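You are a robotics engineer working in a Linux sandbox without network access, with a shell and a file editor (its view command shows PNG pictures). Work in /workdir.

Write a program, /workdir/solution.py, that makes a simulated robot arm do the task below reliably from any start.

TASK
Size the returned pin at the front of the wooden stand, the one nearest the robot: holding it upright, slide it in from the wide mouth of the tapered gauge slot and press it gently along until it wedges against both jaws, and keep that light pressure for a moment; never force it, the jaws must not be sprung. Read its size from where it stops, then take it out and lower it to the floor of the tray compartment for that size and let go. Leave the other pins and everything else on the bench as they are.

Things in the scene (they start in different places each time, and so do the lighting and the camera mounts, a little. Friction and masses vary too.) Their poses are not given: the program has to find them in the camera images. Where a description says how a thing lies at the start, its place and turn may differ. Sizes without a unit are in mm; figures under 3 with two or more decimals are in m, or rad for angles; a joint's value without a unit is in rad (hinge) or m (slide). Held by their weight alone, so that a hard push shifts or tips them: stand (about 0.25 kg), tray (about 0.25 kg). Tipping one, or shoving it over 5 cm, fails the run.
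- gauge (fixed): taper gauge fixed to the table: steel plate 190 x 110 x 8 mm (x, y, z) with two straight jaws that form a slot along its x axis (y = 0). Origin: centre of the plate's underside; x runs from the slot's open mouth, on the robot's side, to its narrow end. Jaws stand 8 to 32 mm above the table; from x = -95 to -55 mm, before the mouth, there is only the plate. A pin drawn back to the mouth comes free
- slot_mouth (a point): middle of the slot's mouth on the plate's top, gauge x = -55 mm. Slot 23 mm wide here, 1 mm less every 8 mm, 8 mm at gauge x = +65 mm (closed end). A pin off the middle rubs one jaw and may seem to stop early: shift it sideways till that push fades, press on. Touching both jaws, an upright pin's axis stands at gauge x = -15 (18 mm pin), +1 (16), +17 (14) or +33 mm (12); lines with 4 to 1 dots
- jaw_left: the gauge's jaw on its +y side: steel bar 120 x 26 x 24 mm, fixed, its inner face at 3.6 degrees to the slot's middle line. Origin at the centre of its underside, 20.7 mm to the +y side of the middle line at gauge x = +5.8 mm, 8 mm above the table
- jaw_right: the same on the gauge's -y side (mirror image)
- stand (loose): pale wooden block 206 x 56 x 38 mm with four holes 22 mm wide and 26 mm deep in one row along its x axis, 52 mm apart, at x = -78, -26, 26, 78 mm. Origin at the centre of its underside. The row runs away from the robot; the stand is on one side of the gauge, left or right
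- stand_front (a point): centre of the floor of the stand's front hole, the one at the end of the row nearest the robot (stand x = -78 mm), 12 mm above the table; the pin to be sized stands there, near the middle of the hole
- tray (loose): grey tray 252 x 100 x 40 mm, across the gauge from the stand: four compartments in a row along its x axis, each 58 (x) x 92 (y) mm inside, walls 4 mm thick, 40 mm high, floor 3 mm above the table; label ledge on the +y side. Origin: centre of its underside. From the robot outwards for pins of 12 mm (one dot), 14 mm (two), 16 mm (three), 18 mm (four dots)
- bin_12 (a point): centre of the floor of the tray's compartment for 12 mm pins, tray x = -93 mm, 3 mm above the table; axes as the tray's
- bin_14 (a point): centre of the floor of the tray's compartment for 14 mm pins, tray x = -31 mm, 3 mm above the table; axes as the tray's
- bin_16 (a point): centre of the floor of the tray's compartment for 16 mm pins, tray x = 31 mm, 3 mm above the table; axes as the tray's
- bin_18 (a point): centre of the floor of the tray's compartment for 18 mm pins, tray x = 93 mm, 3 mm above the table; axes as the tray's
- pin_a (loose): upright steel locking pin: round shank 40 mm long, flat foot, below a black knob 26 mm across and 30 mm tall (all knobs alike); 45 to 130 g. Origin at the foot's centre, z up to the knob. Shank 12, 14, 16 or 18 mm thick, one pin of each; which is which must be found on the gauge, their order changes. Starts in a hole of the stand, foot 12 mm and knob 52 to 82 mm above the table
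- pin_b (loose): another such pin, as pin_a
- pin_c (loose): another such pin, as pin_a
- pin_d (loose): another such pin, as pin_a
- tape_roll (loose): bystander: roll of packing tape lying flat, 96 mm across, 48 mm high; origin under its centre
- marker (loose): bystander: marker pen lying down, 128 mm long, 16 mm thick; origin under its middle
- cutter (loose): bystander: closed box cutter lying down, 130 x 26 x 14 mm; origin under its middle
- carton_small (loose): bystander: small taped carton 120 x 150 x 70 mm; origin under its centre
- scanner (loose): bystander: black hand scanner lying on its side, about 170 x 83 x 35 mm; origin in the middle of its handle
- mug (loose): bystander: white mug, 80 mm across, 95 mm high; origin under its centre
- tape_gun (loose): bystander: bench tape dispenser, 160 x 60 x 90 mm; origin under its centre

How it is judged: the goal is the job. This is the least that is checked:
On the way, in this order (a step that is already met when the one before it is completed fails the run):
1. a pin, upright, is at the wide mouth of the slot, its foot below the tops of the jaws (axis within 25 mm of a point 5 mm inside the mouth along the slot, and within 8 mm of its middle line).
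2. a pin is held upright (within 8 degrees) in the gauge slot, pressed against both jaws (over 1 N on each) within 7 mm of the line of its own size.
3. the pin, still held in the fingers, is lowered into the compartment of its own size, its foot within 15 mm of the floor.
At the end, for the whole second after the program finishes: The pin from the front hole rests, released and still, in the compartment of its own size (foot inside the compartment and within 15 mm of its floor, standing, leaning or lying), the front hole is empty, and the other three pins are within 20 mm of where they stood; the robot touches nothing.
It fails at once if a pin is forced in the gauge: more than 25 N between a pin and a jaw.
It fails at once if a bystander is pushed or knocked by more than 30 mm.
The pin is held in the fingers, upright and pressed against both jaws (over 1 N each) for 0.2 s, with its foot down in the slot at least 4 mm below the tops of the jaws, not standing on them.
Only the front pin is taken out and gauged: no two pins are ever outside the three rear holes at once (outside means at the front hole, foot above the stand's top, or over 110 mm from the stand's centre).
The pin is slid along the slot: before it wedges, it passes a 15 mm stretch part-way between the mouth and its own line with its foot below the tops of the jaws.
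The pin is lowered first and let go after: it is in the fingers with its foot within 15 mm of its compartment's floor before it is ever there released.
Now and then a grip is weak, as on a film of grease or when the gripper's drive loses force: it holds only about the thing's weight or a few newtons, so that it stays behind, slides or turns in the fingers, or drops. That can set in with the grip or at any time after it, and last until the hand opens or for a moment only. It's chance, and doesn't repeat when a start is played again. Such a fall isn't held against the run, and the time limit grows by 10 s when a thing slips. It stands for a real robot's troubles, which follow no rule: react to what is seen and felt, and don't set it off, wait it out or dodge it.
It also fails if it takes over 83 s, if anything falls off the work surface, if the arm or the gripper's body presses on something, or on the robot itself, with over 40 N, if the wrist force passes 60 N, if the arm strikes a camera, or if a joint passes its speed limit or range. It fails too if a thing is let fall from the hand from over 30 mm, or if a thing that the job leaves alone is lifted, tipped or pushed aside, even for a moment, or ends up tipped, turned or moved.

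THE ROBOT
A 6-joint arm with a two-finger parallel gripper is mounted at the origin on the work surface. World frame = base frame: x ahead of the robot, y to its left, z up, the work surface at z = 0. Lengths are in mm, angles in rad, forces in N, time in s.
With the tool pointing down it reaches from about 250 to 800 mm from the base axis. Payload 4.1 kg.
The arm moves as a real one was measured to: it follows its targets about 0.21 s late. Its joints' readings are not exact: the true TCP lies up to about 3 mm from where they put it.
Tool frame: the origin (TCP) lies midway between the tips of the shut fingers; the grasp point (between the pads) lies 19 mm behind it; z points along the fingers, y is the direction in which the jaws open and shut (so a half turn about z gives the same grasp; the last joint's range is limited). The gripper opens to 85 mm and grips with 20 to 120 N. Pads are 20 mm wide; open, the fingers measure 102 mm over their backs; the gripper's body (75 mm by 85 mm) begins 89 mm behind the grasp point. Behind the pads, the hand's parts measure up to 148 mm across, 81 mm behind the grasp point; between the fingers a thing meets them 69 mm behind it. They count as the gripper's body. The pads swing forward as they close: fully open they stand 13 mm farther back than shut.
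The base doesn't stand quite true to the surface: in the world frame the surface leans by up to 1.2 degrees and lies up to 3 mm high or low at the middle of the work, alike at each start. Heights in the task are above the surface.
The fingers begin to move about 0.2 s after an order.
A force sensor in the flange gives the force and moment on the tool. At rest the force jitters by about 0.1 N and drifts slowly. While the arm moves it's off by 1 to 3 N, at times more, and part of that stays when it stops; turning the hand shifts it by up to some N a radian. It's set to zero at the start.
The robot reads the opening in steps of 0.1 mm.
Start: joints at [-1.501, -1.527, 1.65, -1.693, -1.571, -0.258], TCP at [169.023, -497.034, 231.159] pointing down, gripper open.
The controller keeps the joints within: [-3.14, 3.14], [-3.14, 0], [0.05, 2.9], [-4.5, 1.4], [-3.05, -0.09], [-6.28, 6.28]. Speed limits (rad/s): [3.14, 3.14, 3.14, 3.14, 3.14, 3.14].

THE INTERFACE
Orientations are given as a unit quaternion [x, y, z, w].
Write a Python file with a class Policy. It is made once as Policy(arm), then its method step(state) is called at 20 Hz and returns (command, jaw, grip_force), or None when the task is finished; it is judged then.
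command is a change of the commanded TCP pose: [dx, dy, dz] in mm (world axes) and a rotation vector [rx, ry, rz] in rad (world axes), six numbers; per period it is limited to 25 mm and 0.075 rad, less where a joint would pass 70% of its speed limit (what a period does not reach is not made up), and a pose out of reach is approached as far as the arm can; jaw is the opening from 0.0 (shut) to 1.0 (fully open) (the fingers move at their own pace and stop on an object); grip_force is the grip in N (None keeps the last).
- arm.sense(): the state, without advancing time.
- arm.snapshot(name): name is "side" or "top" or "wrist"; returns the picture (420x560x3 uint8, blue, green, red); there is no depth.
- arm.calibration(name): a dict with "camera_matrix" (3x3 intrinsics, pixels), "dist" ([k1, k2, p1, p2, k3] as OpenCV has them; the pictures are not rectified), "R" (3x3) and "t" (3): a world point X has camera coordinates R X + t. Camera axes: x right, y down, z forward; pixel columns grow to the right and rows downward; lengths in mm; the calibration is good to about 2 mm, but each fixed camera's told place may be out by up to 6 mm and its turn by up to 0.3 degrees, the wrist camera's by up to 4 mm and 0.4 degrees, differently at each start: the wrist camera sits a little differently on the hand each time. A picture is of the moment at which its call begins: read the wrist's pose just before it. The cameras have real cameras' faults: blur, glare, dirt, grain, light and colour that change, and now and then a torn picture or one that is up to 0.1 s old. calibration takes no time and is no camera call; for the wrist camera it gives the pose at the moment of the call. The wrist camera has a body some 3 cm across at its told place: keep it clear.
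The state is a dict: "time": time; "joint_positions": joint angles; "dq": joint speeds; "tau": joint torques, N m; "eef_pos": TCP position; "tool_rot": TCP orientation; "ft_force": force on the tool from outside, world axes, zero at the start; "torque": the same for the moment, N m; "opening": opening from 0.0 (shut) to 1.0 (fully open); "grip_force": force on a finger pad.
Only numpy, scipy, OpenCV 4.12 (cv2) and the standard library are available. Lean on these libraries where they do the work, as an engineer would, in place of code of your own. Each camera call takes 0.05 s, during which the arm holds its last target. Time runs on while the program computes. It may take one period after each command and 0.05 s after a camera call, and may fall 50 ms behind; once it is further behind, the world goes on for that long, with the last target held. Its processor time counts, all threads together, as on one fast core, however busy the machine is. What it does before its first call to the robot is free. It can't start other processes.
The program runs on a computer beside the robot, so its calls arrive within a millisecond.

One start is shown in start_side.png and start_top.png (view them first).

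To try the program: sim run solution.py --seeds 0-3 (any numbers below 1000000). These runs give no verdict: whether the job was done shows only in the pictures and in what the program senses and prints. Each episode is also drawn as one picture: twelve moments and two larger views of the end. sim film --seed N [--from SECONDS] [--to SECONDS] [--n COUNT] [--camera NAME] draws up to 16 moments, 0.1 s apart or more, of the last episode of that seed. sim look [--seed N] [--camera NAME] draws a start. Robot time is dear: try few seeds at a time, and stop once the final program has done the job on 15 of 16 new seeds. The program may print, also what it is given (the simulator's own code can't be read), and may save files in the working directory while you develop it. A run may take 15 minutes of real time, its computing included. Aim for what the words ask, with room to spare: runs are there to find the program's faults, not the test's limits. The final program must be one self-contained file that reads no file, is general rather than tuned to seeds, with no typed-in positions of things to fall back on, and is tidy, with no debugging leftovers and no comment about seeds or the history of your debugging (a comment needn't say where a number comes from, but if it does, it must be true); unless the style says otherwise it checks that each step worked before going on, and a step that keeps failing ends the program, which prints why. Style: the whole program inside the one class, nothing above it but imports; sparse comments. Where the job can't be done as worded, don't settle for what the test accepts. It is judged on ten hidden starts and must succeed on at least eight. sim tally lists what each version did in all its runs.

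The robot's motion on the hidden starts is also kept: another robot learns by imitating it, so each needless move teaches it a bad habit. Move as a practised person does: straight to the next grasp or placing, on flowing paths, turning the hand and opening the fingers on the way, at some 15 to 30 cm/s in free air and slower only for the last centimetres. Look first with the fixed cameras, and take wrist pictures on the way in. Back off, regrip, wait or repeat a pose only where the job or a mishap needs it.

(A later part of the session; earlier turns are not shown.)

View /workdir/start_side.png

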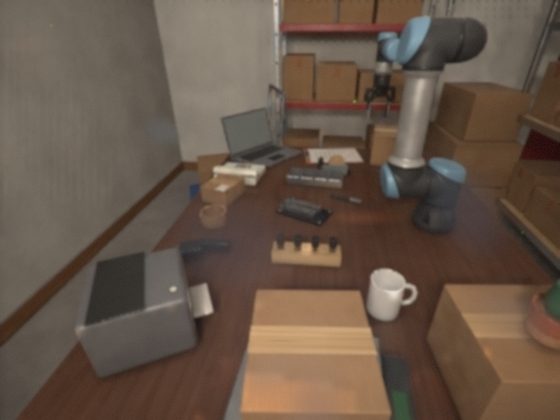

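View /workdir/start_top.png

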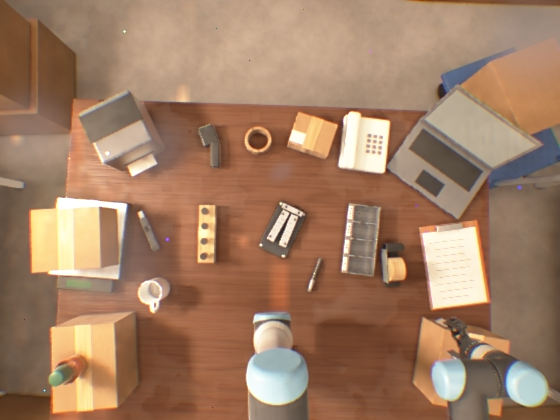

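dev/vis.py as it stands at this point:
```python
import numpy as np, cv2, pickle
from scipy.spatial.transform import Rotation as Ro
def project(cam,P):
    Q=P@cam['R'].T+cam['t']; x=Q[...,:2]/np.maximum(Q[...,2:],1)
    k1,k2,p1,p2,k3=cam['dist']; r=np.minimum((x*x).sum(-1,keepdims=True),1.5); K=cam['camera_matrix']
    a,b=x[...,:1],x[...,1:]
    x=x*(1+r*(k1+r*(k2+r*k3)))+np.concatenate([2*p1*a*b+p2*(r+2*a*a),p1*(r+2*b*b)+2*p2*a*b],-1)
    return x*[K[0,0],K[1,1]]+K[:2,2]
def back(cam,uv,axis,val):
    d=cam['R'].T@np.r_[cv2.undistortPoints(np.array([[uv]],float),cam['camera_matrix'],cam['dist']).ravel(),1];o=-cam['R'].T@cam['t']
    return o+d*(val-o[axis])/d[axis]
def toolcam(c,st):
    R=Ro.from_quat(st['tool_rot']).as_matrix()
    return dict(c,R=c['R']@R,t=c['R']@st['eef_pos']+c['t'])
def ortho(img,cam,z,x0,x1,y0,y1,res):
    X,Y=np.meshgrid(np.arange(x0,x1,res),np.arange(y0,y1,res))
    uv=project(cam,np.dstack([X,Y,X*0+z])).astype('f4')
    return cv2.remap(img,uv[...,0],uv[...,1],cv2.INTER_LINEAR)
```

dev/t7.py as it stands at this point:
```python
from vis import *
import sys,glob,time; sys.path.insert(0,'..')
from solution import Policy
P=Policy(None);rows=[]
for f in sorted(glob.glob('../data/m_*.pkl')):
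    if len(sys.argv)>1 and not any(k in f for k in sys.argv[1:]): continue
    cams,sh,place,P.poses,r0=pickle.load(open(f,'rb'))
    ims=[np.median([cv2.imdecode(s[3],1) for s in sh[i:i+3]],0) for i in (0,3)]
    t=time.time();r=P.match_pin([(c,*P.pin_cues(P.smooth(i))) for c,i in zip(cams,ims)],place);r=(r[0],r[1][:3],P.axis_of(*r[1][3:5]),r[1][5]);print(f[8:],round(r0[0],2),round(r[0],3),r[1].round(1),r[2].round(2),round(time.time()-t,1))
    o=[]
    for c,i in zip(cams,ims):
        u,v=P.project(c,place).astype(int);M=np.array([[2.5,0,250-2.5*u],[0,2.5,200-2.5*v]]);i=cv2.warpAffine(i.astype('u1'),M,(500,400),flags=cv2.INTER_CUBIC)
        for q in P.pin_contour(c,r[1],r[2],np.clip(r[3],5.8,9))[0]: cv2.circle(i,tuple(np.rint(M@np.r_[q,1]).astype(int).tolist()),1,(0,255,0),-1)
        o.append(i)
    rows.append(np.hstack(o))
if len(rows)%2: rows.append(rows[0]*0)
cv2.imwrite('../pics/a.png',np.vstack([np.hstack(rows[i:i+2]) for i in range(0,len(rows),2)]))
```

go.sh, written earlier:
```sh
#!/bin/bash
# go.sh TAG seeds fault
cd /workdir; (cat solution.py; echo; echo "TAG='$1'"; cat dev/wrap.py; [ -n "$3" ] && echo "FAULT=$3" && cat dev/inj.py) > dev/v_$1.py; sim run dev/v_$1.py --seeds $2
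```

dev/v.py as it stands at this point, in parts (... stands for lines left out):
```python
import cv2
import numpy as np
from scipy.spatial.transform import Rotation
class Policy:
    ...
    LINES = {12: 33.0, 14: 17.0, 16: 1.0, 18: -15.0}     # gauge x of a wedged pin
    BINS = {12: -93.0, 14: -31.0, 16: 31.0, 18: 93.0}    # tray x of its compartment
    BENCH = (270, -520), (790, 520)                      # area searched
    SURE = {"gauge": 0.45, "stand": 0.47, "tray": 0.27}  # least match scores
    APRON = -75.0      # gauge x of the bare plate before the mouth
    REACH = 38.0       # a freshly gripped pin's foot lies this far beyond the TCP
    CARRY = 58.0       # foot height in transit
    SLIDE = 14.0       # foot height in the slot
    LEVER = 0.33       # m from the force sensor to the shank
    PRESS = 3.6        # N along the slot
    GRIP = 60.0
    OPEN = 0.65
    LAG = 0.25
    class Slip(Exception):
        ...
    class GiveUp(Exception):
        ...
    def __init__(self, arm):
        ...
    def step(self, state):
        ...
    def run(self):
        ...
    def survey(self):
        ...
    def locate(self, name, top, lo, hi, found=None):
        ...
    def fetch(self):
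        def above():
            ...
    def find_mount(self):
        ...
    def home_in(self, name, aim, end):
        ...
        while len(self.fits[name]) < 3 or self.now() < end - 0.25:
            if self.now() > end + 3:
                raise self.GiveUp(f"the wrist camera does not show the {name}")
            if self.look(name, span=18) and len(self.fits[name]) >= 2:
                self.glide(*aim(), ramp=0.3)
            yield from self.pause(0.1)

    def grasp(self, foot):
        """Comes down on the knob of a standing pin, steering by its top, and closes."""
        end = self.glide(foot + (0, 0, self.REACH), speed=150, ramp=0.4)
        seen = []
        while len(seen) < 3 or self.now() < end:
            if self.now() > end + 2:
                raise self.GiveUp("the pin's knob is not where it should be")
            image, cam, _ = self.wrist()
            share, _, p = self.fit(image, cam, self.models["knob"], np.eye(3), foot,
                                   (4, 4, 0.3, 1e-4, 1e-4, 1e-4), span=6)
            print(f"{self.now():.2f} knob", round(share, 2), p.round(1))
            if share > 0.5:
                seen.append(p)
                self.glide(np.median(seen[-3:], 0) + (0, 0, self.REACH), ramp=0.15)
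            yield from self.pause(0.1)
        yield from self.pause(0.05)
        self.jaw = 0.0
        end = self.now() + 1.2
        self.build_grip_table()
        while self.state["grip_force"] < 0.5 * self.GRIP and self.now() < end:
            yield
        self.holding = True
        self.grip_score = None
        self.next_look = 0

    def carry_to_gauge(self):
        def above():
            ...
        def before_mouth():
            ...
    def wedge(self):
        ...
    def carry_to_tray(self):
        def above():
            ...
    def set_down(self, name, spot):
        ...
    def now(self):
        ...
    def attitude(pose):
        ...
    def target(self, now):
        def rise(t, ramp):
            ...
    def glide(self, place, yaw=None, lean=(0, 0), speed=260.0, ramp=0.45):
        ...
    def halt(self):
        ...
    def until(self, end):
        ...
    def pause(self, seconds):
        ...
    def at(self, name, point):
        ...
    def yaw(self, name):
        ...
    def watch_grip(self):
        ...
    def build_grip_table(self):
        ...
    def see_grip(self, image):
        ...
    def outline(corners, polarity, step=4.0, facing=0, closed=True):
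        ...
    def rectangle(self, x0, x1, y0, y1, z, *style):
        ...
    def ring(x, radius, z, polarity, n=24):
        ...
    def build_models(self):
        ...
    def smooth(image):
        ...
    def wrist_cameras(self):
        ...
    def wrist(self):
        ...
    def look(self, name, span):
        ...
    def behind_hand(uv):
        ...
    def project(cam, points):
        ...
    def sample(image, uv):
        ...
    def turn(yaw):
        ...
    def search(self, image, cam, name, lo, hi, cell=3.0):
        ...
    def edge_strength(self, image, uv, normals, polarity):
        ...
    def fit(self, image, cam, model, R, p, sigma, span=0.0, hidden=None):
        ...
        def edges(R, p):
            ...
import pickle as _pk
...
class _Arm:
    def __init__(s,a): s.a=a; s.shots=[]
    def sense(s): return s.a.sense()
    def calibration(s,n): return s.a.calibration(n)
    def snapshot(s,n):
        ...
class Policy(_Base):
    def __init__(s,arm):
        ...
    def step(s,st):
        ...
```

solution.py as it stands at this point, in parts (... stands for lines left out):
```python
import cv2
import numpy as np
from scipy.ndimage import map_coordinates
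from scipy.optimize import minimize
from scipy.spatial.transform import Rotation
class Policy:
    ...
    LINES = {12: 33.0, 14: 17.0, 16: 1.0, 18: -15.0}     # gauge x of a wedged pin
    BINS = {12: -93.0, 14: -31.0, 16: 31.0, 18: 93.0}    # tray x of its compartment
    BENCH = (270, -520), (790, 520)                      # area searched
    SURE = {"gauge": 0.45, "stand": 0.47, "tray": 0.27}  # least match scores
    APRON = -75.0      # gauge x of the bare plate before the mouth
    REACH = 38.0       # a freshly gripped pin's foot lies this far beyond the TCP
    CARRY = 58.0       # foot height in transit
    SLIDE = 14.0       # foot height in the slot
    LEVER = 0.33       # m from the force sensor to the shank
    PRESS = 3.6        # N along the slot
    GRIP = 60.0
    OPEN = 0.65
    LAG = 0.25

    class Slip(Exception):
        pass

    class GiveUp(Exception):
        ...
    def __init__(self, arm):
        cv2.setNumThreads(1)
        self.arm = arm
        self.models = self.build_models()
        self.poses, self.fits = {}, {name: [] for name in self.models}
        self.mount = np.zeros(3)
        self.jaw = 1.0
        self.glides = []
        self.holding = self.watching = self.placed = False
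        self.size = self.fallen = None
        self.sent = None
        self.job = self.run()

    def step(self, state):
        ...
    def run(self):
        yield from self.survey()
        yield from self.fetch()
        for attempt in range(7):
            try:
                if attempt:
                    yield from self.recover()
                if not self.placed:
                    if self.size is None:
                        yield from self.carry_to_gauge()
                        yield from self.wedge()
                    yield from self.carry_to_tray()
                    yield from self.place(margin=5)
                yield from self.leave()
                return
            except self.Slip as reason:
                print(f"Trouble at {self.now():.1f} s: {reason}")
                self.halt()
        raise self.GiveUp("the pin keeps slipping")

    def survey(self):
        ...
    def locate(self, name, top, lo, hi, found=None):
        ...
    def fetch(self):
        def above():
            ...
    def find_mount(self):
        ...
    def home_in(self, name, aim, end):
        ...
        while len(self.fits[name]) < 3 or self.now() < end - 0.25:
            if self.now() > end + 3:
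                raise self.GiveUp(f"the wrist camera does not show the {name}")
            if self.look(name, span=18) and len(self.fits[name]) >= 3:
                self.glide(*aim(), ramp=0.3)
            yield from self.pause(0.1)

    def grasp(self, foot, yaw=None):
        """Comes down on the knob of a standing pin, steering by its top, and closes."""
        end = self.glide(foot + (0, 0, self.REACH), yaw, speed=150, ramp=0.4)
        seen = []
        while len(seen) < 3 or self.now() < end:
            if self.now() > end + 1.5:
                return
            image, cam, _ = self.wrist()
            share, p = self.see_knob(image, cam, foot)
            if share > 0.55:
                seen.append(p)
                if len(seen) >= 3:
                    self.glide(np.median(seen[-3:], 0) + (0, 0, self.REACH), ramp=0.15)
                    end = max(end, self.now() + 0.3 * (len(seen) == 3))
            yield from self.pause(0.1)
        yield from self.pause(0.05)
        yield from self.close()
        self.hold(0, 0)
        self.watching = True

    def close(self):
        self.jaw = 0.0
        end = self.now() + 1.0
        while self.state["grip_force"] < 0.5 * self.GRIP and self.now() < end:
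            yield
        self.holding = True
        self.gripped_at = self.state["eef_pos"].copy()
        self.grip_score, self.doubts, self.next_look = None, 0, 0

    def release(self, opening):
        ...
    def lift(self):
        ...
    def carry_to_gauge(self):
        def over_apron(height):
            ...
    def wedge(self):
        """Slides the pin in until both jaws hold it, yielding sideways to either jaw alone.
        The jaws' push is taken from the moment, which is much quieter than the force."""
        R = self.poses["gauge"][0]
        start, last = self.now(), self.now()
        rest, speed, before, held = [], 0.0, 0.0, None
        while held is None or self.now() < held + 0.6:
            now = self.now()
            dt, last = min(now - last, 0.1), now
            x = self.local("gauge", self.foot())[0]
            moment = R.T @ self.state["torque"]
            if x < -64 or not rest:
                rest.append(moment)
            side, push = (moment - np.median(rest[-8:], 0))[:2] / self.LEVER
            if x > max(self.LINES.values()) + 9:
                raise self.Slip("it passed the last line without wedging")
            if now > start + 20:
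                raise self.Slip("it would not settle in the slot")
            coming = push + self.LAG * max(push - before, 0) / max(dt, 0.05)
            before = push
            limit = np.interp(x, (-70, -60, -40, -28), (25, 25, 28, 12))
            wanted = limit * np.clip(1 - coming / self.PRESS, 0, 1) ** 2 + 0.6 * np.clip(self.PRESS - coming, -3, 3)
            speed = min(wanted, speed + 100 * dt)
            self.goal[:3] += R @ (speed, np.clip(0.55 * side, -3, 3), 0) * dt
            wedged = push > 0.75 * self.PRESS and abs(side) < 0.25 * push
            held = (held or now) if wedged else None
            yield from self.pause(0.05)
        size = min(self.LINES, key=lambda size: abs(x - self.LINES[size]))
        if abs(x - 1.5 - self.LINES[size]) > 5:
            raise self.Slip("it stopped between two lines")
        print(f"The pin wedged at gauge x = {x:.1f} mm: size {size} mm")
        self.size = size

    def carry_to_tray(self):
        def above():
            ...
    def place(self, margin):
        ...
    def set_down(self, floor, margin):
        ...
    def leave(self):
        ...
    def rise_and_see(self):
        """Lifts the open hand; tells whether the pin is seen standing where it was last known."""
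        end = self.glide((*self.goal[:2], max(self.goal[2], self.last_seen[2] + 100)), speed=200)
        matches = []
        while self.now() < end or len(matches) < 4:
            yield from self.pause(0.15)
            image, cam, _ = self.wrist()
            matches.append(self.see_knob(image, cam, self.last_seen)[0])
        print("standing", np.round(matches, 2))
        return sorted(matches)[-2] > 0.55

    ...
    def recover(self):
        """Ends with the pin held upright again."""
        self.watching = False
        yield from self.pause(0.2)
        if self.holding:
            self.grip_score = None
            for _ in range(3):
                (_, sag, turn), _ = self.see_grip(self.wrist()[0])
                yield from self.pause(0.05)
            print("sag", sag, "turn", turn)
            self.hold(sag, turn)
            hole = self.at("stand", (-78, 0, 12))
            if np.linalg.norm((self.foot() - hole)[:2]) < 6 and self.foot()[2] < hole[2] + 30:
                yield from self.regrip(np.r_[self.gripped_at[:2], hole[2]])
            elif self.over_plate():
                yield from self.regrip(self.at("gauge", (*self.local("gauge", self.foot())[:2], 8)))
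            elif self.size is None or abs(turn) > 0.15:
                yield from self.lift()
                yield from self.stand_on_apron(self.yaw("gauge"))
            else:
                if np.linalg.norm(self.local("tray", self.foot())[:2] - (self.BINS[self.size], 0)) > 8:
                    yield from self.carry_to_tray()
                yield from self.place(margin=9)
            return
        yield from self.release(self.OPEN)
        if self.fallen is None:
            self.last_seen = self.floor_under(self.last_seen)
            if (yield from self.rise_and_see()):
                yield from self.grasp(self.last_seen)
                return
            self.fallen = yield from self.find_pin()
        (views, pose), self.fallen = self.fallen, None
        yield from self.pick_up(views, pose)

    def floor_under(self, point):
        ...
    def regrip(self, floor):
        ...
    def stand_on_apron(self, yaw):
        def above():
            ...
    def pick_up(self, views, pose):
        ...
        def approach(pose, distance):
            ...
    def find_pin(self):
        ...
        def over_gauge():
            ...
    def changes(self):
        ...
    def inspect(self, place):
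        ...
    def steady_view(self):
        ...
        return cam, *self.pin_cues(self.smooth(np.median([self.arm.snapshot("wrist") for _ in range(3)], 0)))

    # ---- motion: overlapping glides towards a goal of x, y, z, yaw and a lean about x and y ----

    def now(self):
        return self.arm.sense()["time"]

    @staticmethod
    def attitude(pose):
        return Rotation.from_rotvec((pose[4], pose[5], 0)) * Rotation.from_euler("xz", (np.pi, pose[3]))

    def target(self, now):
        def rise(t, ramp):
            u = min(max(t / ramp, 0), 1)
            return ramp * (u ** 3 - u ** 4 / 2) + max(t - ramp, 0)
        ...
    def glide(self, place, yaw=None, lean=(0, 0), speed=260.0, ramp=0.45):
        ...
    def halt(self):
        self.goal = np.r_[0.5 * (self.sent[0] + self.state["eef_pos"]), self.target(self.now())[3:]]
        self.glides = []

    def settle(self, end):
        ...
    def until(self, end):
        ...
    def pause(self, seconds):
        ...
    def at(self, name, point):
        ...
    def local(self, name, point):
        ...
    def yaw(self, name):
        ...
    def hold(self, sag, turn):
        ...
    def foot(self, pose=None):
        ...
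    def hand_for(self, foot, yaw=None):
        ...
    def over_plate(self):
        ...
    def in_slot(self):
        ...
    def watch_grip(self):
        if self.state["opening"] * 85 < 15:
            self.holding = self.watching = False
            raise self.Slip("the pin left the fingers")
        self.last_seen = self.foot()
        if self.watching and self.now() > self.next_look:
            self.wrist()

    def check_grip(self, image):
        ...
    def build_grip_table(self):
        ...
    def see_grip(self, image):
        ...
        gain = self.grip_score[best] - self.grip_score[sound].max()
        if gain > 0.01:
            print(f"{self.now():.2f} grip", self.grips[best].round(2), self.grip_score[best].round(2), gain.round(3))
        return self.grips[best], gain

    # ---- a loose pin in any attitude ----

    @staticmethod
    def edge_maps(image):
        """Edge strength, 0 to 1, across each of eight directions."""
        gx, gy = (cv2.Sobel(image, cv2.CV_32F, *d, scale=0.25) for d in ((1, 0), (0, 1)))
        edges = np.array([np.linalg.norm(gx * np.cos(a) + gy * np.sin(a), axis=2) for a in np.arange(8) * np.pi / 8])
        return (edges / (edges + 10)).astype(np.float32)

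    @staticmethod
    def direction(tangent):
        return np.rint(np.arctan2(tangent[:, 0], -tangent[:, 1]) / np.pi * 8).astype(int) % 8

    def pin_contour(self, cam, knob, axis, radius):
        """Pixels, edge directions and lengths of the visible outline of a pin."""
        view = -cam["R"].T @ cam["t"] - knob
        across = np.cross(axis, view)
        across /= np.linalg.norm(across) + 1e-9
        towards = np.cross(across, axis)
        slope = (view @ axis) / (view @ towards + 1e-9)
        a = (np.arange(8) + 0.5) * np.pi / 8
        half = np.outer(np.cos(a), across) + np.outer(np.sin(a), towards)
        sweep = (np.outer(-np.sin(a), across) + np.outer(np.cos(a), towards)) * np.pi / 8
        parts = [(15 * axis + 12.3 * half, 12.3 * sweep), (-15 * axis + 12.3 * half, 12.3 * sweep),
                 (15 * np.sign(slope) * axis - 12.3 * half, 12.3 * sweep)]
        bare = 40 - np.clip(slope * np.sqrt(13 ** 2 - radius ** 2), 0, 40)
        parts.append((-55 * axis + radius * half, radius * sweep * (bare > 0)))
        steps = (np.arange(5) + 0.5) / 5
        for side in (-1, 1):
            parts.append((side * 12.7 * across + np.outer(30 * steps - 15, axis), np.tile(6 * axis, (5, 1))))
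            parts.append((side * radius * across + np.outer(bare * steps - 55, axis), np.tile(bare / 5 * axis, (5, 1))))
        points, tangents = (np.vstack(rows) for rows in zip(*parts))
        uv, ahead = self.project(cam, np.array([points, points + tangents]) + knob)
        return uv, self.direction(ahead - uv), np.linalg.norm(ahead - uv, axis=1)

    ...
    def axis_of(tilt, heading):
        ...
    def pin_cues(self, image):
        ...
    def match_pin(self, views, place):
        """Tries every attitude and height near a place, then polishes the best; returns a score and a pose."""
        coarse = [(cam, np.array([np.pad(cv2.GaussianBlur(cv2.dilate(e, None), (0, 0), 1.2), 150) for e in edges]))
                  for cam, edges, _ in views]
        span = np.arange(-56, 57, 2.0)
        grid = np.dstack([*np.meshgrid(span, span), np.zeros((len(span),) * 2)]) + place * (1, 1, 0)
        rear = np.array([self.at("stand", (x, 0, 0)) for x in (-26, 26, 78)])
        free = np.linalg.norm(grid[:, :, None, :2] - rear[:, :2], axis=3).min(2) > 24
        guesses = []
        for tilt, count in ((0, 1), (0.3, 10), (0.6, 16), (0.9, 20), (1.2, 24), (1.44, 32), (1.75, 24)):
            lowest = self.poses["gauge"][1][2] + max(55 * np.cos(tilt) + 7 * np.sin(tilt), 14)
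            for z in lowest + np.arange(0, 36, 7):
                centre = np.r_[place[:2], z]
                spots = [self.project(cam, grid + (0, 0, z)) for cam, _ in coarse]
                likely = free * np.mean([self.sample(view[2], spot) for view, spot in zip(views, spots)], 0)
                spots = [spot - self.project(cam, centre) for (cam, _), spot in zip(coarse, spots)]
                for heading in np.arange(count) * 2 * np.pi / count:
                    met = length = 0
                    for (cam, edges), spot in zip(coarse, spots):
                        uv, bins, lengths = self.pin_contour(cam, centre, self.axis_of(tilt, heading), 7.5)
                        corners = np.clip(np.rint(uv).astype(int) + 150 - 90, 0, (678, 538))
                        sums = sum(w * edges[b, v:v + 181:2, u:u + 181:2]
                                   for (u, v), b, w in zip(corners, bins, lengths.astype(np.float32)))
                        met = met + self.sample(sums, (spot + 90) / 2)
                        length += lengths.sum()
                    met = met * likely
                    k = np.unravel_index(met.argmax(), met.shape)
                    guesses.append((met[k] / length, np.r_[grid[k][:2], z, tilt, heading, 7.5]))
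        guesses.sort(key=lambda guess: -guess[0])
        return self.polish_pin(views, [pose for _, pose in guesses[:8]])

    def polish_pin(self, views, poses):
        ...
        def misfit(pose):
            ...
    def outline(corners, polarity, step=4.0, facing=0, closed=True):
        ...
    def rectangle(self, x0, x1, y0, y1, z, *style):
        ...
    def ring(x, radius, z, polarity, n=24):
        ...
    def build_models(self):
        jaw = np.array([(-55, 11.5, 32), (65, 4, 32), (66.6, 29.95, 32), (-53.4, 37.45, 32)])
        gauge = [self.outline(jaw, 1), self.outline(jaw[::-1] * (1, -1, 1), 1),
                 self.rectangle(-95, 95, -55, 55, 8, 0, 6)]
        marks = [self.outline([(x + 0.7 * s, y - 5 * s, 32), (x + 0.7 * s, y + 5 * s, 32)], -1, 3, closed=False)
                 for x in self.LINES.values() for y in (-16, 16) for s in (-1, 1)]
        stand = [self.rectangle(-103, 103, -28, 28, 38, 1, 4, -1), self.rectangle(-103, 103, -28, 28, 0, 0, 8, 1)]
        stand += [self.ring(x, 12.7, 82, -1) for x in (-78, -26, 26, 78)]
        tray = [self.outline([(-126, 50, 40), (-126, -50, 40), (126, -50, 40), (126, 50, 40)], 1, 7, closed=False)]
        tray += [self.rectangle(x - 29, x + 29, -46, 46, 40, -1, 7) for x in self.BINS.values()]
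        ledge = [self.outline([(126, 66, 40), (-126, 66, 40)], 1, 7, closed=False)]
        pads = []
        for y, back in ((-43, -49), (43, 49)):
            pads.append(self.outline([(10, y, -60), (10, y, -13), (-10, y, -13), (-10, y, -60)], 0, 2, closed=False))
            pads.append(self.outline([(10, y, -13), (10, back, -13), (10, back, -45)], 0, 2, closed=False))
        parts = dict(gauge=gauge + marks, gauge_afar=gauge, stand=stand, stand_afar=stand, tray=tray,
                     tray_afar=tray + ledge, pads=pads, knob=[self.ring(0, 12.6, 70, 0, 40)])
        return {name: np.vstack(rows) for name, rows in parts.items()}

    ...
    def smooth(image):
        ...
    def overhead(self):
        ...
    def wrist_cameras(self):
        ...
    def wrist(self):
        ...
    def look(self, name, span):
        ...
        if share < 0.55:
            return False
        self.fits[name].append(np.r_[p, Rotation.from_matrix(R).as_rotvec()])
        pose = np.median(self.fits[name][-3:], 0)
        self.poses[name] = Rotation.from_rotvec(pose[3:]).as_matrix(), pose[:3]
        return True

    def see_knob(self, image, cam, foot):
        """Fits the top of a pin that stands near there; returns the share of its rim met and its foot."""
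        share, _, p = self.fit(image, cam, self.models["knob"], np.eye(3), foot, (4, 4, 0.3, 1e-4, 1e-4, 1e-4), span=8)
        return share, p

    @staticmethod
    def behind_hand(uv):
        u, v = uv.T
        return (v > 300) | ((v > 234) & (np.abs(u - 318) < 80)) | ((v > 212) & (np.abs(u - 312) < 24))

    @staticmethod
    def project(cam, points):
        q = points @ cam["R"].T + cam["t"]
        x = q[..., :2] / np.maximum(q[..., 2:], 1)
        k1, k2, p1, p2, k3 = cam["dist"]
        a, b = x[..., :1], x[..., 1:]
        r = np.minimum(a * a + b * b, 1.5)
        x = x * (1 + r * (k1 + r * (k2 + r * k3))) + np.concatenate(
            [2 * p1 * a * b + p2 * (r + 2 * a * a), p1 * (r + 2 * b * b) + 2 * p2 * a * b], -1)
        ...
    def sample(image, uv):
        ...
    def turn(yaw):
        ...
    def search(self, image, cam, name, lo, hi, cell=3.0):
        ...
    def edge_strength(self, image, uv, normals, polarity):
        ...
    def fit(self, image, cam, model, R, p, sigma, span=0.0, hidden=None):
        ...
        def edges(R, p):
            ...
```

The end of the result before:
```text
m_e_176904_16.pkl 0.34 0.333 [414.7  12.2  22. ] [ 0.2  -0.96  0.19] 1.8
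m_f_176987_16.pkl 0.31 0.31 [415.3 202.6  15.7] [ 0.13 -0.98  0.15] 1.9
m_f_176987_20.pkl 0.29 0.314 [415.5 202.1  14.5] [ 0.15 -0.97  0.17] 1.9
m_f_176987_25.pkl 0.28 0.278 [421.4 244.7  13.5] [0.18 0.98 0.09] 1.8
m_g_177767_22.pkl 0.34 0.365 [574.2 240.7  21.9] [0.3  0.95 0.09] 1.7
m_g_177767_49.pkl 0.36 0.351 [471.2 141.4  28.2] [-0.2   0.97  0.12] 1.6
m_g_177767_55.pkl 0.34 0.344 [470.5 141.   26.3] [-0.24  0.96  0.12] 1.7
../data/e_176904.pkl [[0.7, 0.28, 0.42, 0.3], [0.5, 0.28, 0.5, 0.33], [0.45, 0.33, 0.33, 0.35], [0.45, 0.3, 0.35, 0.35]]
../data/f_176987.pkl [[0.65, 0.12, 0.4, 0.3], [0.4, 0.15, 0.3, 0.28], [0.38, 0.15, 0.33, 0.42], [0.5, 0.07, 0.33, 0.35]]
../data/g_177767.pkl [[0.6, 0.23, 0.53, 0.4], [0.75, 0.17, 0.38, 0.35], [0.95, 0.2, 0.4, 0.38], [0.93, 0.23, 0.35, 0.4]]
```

```bash
cd /workdir/dev; python3 -c "
from vis import *
rows=[]
for f in ('e_176904','f_176987','g_177767'):
  sh,log,m=pickle.load(open('../data/%s.pkl'%f,'rb'))
  rows.append(np.hstack([cv2.resize(cv2.imdecode(s[3],1)[170:330,240:400],None,fx=2.5,fy=2.5,interpolation=cv2.INTER_CUBIC) for s in sh[-5:]]))
cv2.imwrite('../pics/a.png',np.vstack(rows))"
```

View /workdir/pics/a.png

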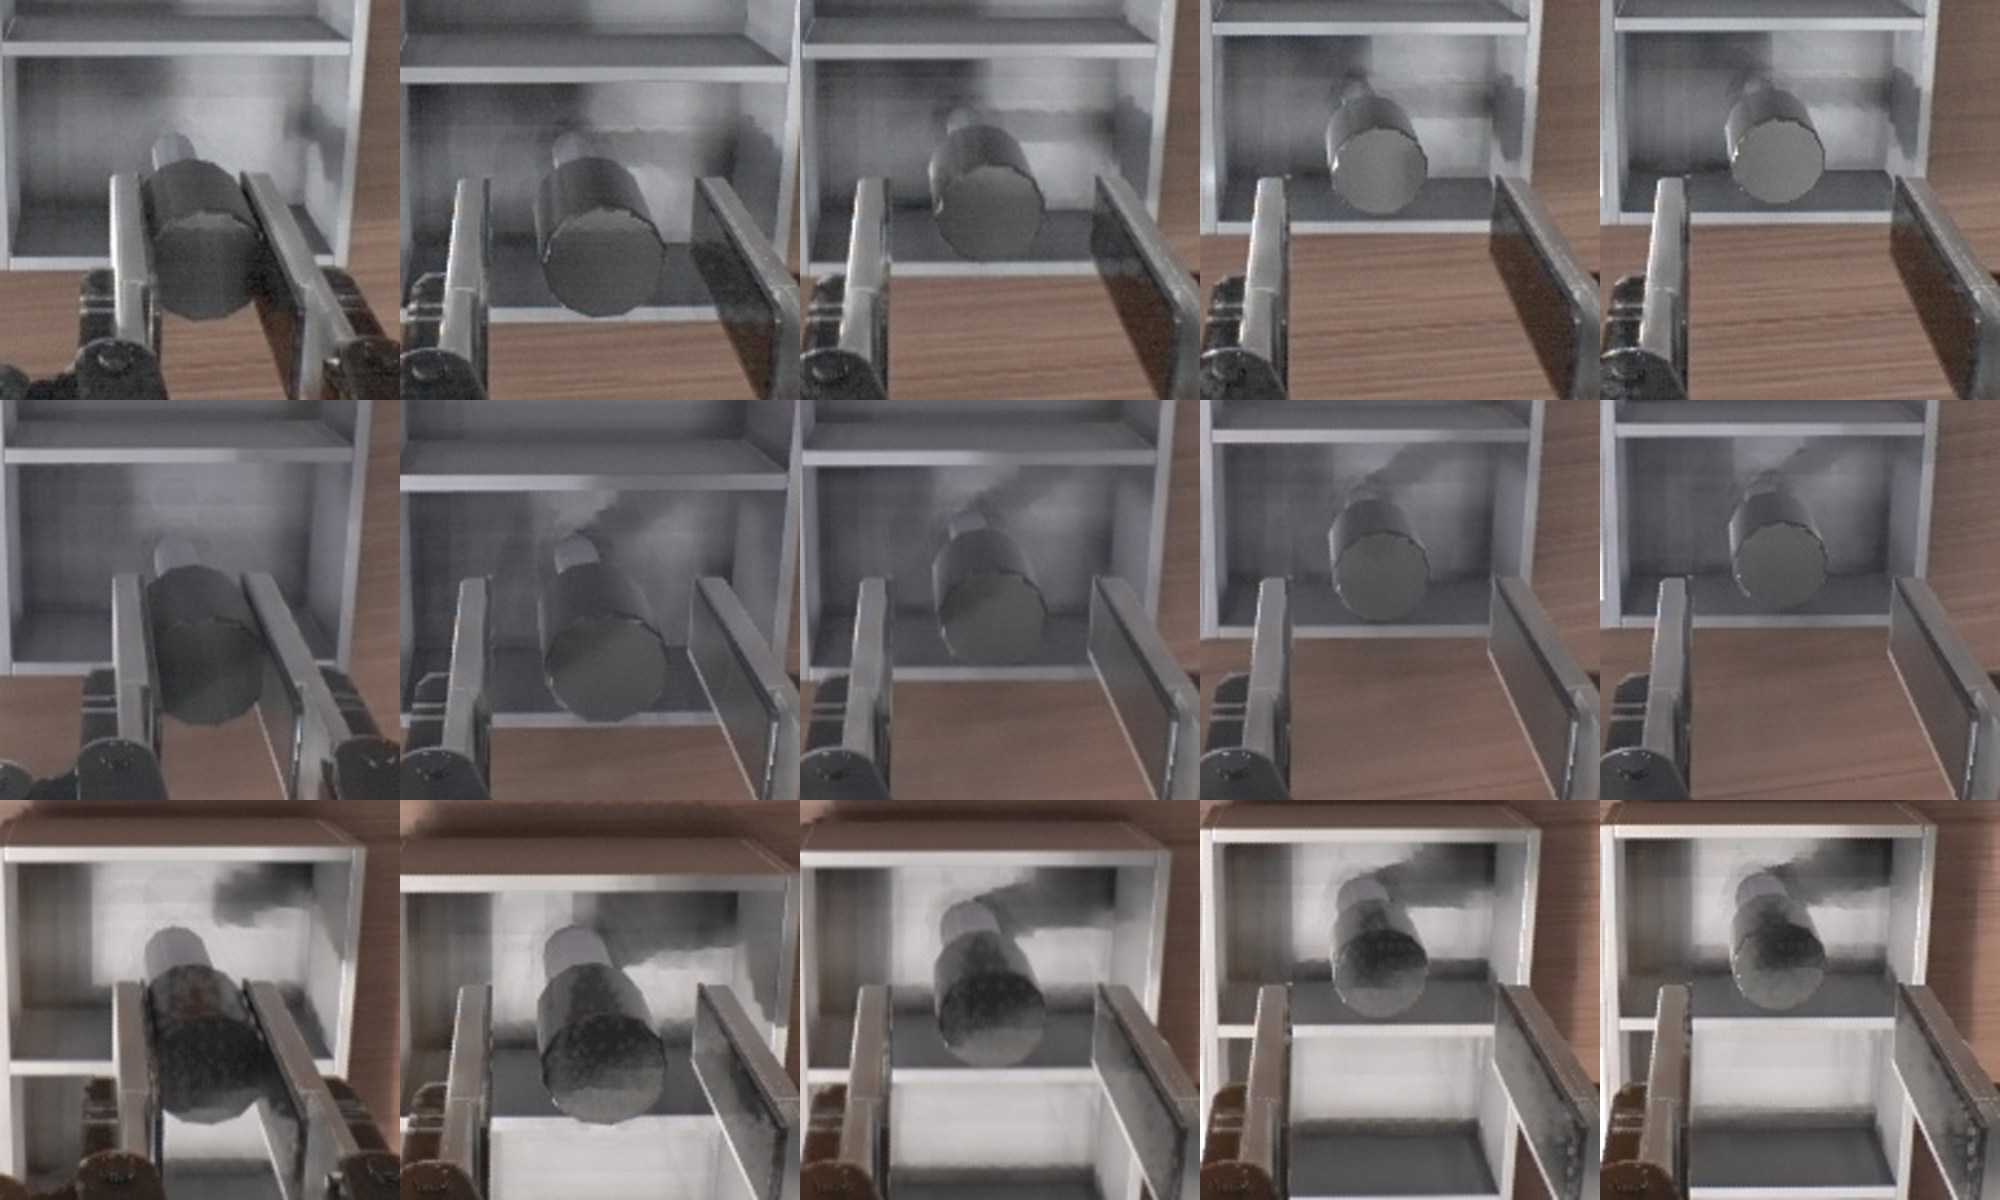

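```bash
cd /workdir; python3 - <<'E'
s=open('solution.py').read()
def between(a,b,new):
    global s
    i=s.index(a);j=s.index(b,i);s=s[:i]+new+s[j:]
def rep(a,b):
    global s
    assert a in s,a
    s=s.replace(a,b)
between("    def see_knob(self","    @staticmethod\n    def behind_hand",'''    def see_knob(self, image, cam, foot):
        """Looks for a pin standing near there; returns how clearly its outline shows, and its foot."""
        knob = foot + (0, 0, 55)
        uv, bins, lengths = self.pin_contour(cam, knob, np.array([0, 0, 1.0]), 7.5, shank=False)
        span = np.linspace(-9, 9, 37)
        moves = np.dstack([*np.meshgrid(span, span), np.zeros((37, 37))]).reshape(-1, 3)
        spots = uv[:, None] + self.project(cam, knob + moves) - self.project(cam, knob)
        u0, v0 = np.clip(spots.min((0, 1)).astype(int) - 2, 0, (550, 410))
        edges = self.edge_maps(image[v0:v0 + 170, u0:u0 + 170], faint=4)
        score = lengths @ map_coordinates(edges, np.broadcast_arrays(bins[:, None], spots[..., 1] - v0,
                                                                     spots[..., 0] - u0), order=1) / lengths.sum()
        return score.max() - np.median(score), foot + moves[score.argmax()]

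''')
rep("def edge_maps(image):","def edge_maps(image, faint=10):")
rep("edges / (edges + 10)","edges / (edges + faint)")
rep("def pin_contour(self, cam, knob, axis, radius):","def pin_contour(self, cam, knob, axis, radius, shank=True):")
rep("bare = 40 - np.clip(slope * np.sqrt(13 ** 2 - radius ** 2), 0, 40)","bare = shank * (40 - np.clip(slope * np.sqrt(13 ** 2 - radius ** 2), 0, 40))")
rep(', knob=[self.ring(0, 12.6, 70, 0, 40)])',')')
rep('''        return self.polish_pin(views, [pose for _, pose in guesses[:8]])''','''        poses = [pose for _, pose in guesses[:7]]
        end_for_end = np.r_[poses[0][:2] - 40 * self.axis_of(*poses[0][3:5])[:2], poses[0][2:]]
        return self.polish_pin(views, poses + [end_for_end + (0, 0, 0, 0, np.pi, 0)])''')
open('solution.py','w').write(s)
E
cd dev; python3 t9.py ../data/[efg]_*; python3 t7.py _f_; cat > t10.py <<'E'
from vis import *
import sys,glob,time; sys.path.insert(0,'..')
from solution import Policy
P=Policy(None)
for f in sys.argv[1:]:
    sh,log,m=pickle.load(open(f,'rb'));l=[l for l in log if l['grip_force']>30][0];foot=l['eef_pos']-(0,0,38);o=[]
    for s in [s for s in sh if s[0]=='wrist' and s[1]['time']<l['time']][-7:]:
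        c=dict(s[2]);c['t']=c['t']+c['R']@Ro.from_quat(s[1]['tool_rot']).apply(m);im=P.smooth(cv2.imdecode(s[3],1) if s[3].ndim<3 else s[3])
        t=time.time();q,p=P.see_knob(im,c,foot+(2,-2,0));t=time.time()-t;o.append('%.2f(%.1f,%.1f)/%.2f'%(q,*(p-foot)[:2],P.see_knob(im,c,foot+(-15,30,0))[0]))
    print(f[8:],*o,round(t,3))
E
python3 t10.py ../data/[abefg]_*
```

```text
../data/e_176904.pkl [[np.float64(0.3), np.float64(0.15), np.float64(0.14), np.float64(0.12)], [np.float64(0.27), np.float64(0.17), np.float64(0.17), np.float64(0.12)], [np.float64(0.28), np.float64(0.17), np.float64(0.14), np.float64(0.1)], [np.float64(0.3), np.float64(0.2), np.float64(0.12), np.float64(0.11)]]
../data/f_176987.pkl [[np.float64(0.29), np.float64(0.11), np.float64(0.14), np.float64(0.14)], [np.float64(0.32), np.float64(0.11), np.float64(0.15), np.float64(0.13)], [np.float64(0.3), np.float64(0.09), np.float64(0.15), np.float64(0.15)], [np.float64(0.31), np.float64(0.11), np.float64(0.16), np.float64(0.14)]]
../data/g_177767.pkl [[np.float64(0.26), np.float64(0.09), np.float64(0.13), np.float64(0.14)], [np.float64(0.27), np.float64(0.09), np.float64(0.13), np.float64(0.11)], [np.float64(0.23), np.float64(0.1), np.float64(0.12), np.float64(0.08)], [np.float64(0.21), np.float64(0.1), np.float64(0.14), np.float64(0.1)]]
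m_f_176987_16.pkl 0.31 0.31 [415.3 202.6  15.7] [ 0.13 -0.98  0.15] 2.2
m_f_176987_20.pkl 0.29 0.314 [415.5 202.1  14.5] [ 0.15 -0.97  0.17] 1.9
m_f_176987_25.pkl 0.28 0.278 [421.4 244.7  13.5] [0.18 0.98 0.09] 2.0
a_177456.pkl 0.27(-0.5,0.0)/0.14 0.28(-0.5,0.0)/0.14 0.29(-1.0,0.0)/0.15 0.30(-1.0,0.0)/0.15 0.30(-1.0,0.5)/0.13 0.30(-1.0,0.0)/0.16 0.29(-1.0,0.0)/0.16 0.012
a_179332.pkl 0.30(-1.0,-0.5)/0.13 0.31(-1.0,-0.5)/0.12 0.31(-0.5,-0.5)/0.14 0.29(-1.0,-0.5)/0.14 0.29(-0.5,0.0)/0.11 0.28(0.0,-0.5)/0.14 0.30(-0.5,-0.5)/0.15 0.012
b_176384.pkl 0.32(0.0,0.0)/0.13 0.32(0.5,0.0)/0.15 0.29(0.0,0.0)/0.11 0.27(0.5,0.5)/0.12 0.26(0.5,0.5)/0.13 0.27(-1.5,0.0)/0.16 0.28(-0.5,0.5)/0.16 0.011
b_177062.pkl 0.28(0.0,-0.5)/0.12 0.28(0.0,0.0)/0.11 0.27(0.0,0.0)/0.21 0.27(0.5,1.0)/0.19 0.27(0.5,1.0)/0.18 0.28(-0.5,0.0)/0.14 0.28(-0.5,0.5)/0.12 0.011
b_180555.pkl 0.28(0.0,-0.5)/0.10 0.28(-0.5,-0.5)/0.11 0.29(-0.5,-0.5)/0.12 0.28(-0.5,-0.5)/0.10 0.28(-0.5,-0.5)/0.13 0.29(0.0,0.0)/0.08 0.29(0.0,0.0)/0.10 0.011
b_180590.pkl 0.32(0.0,-0.5)/0.11 0.36(6.0,5.0)/0.10 0.29(0.5,0.0)/0.13 0.29(0.0,0.0)/0.11 0.26(-0.5,0.0)/0.07 0.25(0.0,0.0)/0.10 0.27(0.0,0.5)/0.11 0.011
e_176904.pkl 0.28(0.0,-0.5)/0.14 0.26(-0.5,-0.5)/0.12 0.28(-0.5,-0.5)/0.12 0.27(-0.5,0.0)/0.16 0.26(-1.0,-0.5)/0.13 0.29(-0.5,-0.5)/0.16 0.28(0.0,-0.5)/0.18 0.012
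f_176987.pkl 0.29(-0.5,0.0)/0.13 0.29(-0.5,0.0)/0.11 0.29(-0.5,0.0)/0.11 0.29(0.0,0.0)/0.12 0.29(-0.5,-0.5)/0.12 0.30(-0.5,0.0)/0.12 0.32(-0.5,0.0)/0.18 0.012
g_177767.pkl 0.31(-0.5,-1.0)/0.08 0.29(0.5,-0.5)/0.10 0.28(1.5,0.5)/0.13 0.26(1.0,0.0)/0.14 0.25(-1.5,-0.5)/0.13 0.24(1.0,0.0)/0.12 0.28(-0.5,0.0)/0.14 0.012
```

```bash
cd /workdir; python3 - <<'E'
s=open('solution.py').read()
def rep(a,b):
    global s
    assert a in s,a
    s=s.replace(a,b)
rep('''            share, p = self.see_knob(image, cam, foot)
            if share > 0.55:''','''            clarity, p = self.see_knob(image, cam, foot)
            if clarity > 0.18:''')
rep("sorted(matches)[-2] > 0.55","sorted(matches)[-2] > 0.2")
rep("OPEN = 0.65","OPEN = 0.58")
rep("place(margin=5)","place(margin=6)")
rep("abs(x - 1.5 - self.LINES[size]) > 5","abs(x - 2 - self.LINES[size]) > 5")
rep("min(self.LINES, key=lambda size: abs(x - self.LINES[size]))","min(self.LINES, key=lambda size: abs(x - 2 - self.LINES[size]))")
rep('''        end = self.glide(foot + (0, 0, self.REACH), yaw, speed=150, ramp=0.4)
''','''        end = self.glide(foot + (0, 0, self.REACH), speed=150, ramp=0.4)
        self.had_pin = False
''')
rep("def grasp(self, foot, yaw=None)","def grasp(self, foot)")
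rep('''        self.holding = True
''','''        self.holding, self.had_pin = True, self.state["opening"] * 85 > 15
        self.lifts = []
''')
rep("if (yield from self.rise_and_see()):\n                yield from self.grasp","if (yield from self.rise_and_see()) and self.had_pin:\n                yield from self.grasp")
rep('''        if self.watching and self.now() > self.next_look:
            self.wrist()
''','''        self.lifts = self.lifts[-8:] + [self.state["ft_force"][2]]
        if self.watching and len(self.lifts) > 8 and self.lifts[-1] > np.median(self.lifts) + 9:
            raise self.Slip("the pin's foot struck something")
        if self.watching and self.now() > self.next_look:
            self.wrist()
''')
rep('''        self.glides = []

    def settle''','''        self.goal[2] = max(self.goal[2], self.state["eef_pos"][2])
        self.glides = []

    def settle''')
open('solution.py','w').write(s)
E
dev/go.sh h 24 "('drop','grip',0.15,0,1.0)" & dev/go.sh i 25 "('drop','grip',4.2,0,0.08)" & dev/go.sh j 26 "('drop','size',2.35,0,0.4)" & wait
```

```text
seed 25: ran (24.74 s, 0.24 s of it while the program computed)
  peaks (forces smoothed over 0.04 s; joint_speed as a share of its limit): {'wrist_N': 12.74, 'joint_speed': 0.24}
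  printed:
    gauge 0 0.75 [ 543. -116.    0.]
    stand 0 0.58 [ 495. -355.    0.]
    tray 0 0.48 [489.         169.48688962   0.        ]
    pads [(0.75, [-0.4, -2.4, -1.3]), (0.75, [-0.5, -2.4, -1.4]), (0.75, [-0.6, -2.2, -1.5]), (0.74, [-0.7, -2.2, -1.6]), (0.73, [-0.5, -2.3, -1.4])]
    INJECT ends 7.7417
    Trouble at 8.1 s: the pin's foot struck something
    sag -1.5 turn 0.0
    10.24 touch 8.14377475163143
    The pin wedged at gauge x = -14.0 mm: size 18 mm
    22.34 touch -2.3332261075414626
    standing [0.25 0.26 0.26 0.26]
    The 18 mm pin is in its compartment
    log i_178397
seed 25 drawn, picture: /workdir/pics/film_16_25.png
1 run
seed 26: ran (26.04 s, 0.24 s of it while the program computed)
  peaks (forces smoothed over 0.04 s; joint_speed as a share of its limit): {'wrist_N': 53.32, 'joint_speed': 0.32}
  printed:
    gauge 0 0.76 [477. -80.   0.]
    stand 0 0.73 [453.        205.3306659   0.       ]
    tray 0 0.43 [ 435. -337.    0.]
    pads [(0.7, [-2.4, -0.6, -1.4]), (0.65, [-2.4, -0.6, -1.2]), (0.64, [-2.3, -0.6, -1.2]), (0.63, [-2.3, -0.6, -1.1]), (0.59, [-2.2, -0.8, -0.8])]
    7.29 grip [ 0.    4.5  -0.05] 0.51 0.012
    7.44 grip [ 0.    4.5  -0.05] 0.53 0.023
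    7.69 grip [0.   4.5  0.03] 0.54 0.027
    Trouble at 7.7 s: the pin's foot struck something
    7.99 grip [-1.   4.5  0. ] 0.55 0.018
    sag 3.0 turn -0.05235987755982989
    9.89 touch 7.300584989143712
    The pin wedged at gauge x = 18.3 mm: size 14 mm
    21.69 grip [ 0.    9.   -0.52] 0.44 0.053
    21.79 grip [ 1.   21.    0.03] 0.5 0.124
    Trouble at 21.8 s: the pin moved in the fingers
    INJECT ends 21.7417
    22.04 grip [-1.   18.    0.26] 0.6 0.195
    22.14 grip [-1.   19.5   0.26] 0.58 0.176
    22.24 grip [ 0.   19.5   0.03] 0.6 0.186
    sag 19.5 turn 0.026179938779914945
    23.64 touch -3.3674436213984418
    standing [0.36 0.36 0.29 0.34]
    The 14 mm pin is in its compartment
    log j_179208
seed 26 drawn, picture: /workdir/pics/film_15_26.png
1 run
seed 24: ran (60.47 s, 2.92 s of it while the program computed)
  peaks (forces smoothed over 0.04 s; joint_speed as a share of its limit): {'wrist_N': 38.31, 'joint_speed': 0.31}
  printed:
    gauge 0 0.75 [531. -50.   0.]
    stand 0 0.61 [ 513. -292.    0.]
    tray 0 0.4 [501.         228.22418327   0.        ]
    pads [(0.83, [3.8, -2.7, -0.5]), (0.76, [4.0, -2.9, 0.0]), (0.75, [4.0, -2.9, 0.1]), (0.74, [3.9, -2.8, 0.2]), (0.71, [3.8, -2.7, -0.1])]
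    4.09 grip [ 0.   22.5  -0.03] 0.78 0.108
    4.19 grip [ 1.   25.5  -0.05] 0.69 0.094
    Trouble at 4.2 s: the pin moved in the fingers
    sag -3.0 turn 0.20943951023931956
    INJECT ends 4.6917
    Trouble at 5.0 s: the pin left the fingers
    standing [0.21 0.21 0.22 0.27]
    8.69 grip [ 0.  -4.5  0.5] 0.63 0.046
    9.19 grip [-1.   -9.   -0.31] 0.52 0.037
    9.24 grip [-1.   -9.   -0.31] 0.51 0.046
    9.39 grip [-1.   -9.   -0.31] 0.51 0.05
    9.49 grip [ 0.   -6.    0.45] 0.52 0.052
    Trouble at 9.5 s: the pin moved in the fingers
    9.74 grip [ 0.   24.    0.42] 0.6 0.117
    9.84 grip [ 0.   24.    0.42] 0.59 0.107
    9.94 grip [-1.   -6.    0.39] 0.58 0.091
    sag -6.0 turn 0.39269908169872414
    14.99 touch -6.109825104202463
    Trouble at 18.1 s: the pin left the fingers
    standing [0.2  0.19 0.14 0.1 ]
    change [481.96727344 -64.9612374   20.        ] 0.80578256
    change [425.96727344 -40.9612374   20.        ] 0.12586315
    change [ 433.96727344 -300.9612374    20.        ] 0.10880209
    inspect [481.96727344 -64.9612374   20.        ] 0.391281687857569 [ 4.89860383e+02 -5.70830530e+01  3.54753639e+01  1.12613693e+00
     -3.03907009e-03  5.49627820e+00]
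    polished [ 4.89764459e+02 -5.72182523e+01  3.61571193e+01  1.12530055e+00
     -1.13436497e-02  5.69882767e+00]
    39.42 touch 1.0323649782857496
    The pin wedged at gauge x = 34.5 mm: size 12 mm
    58.07 touch -0.8430814826341351
    standing [0.28 0.28 0.25 0.21]
    The 12 mm pin is in its compartment
    log h_178963
seed 24 drawn, picture: /workdir/pics/film_17_24.png
1 run
```

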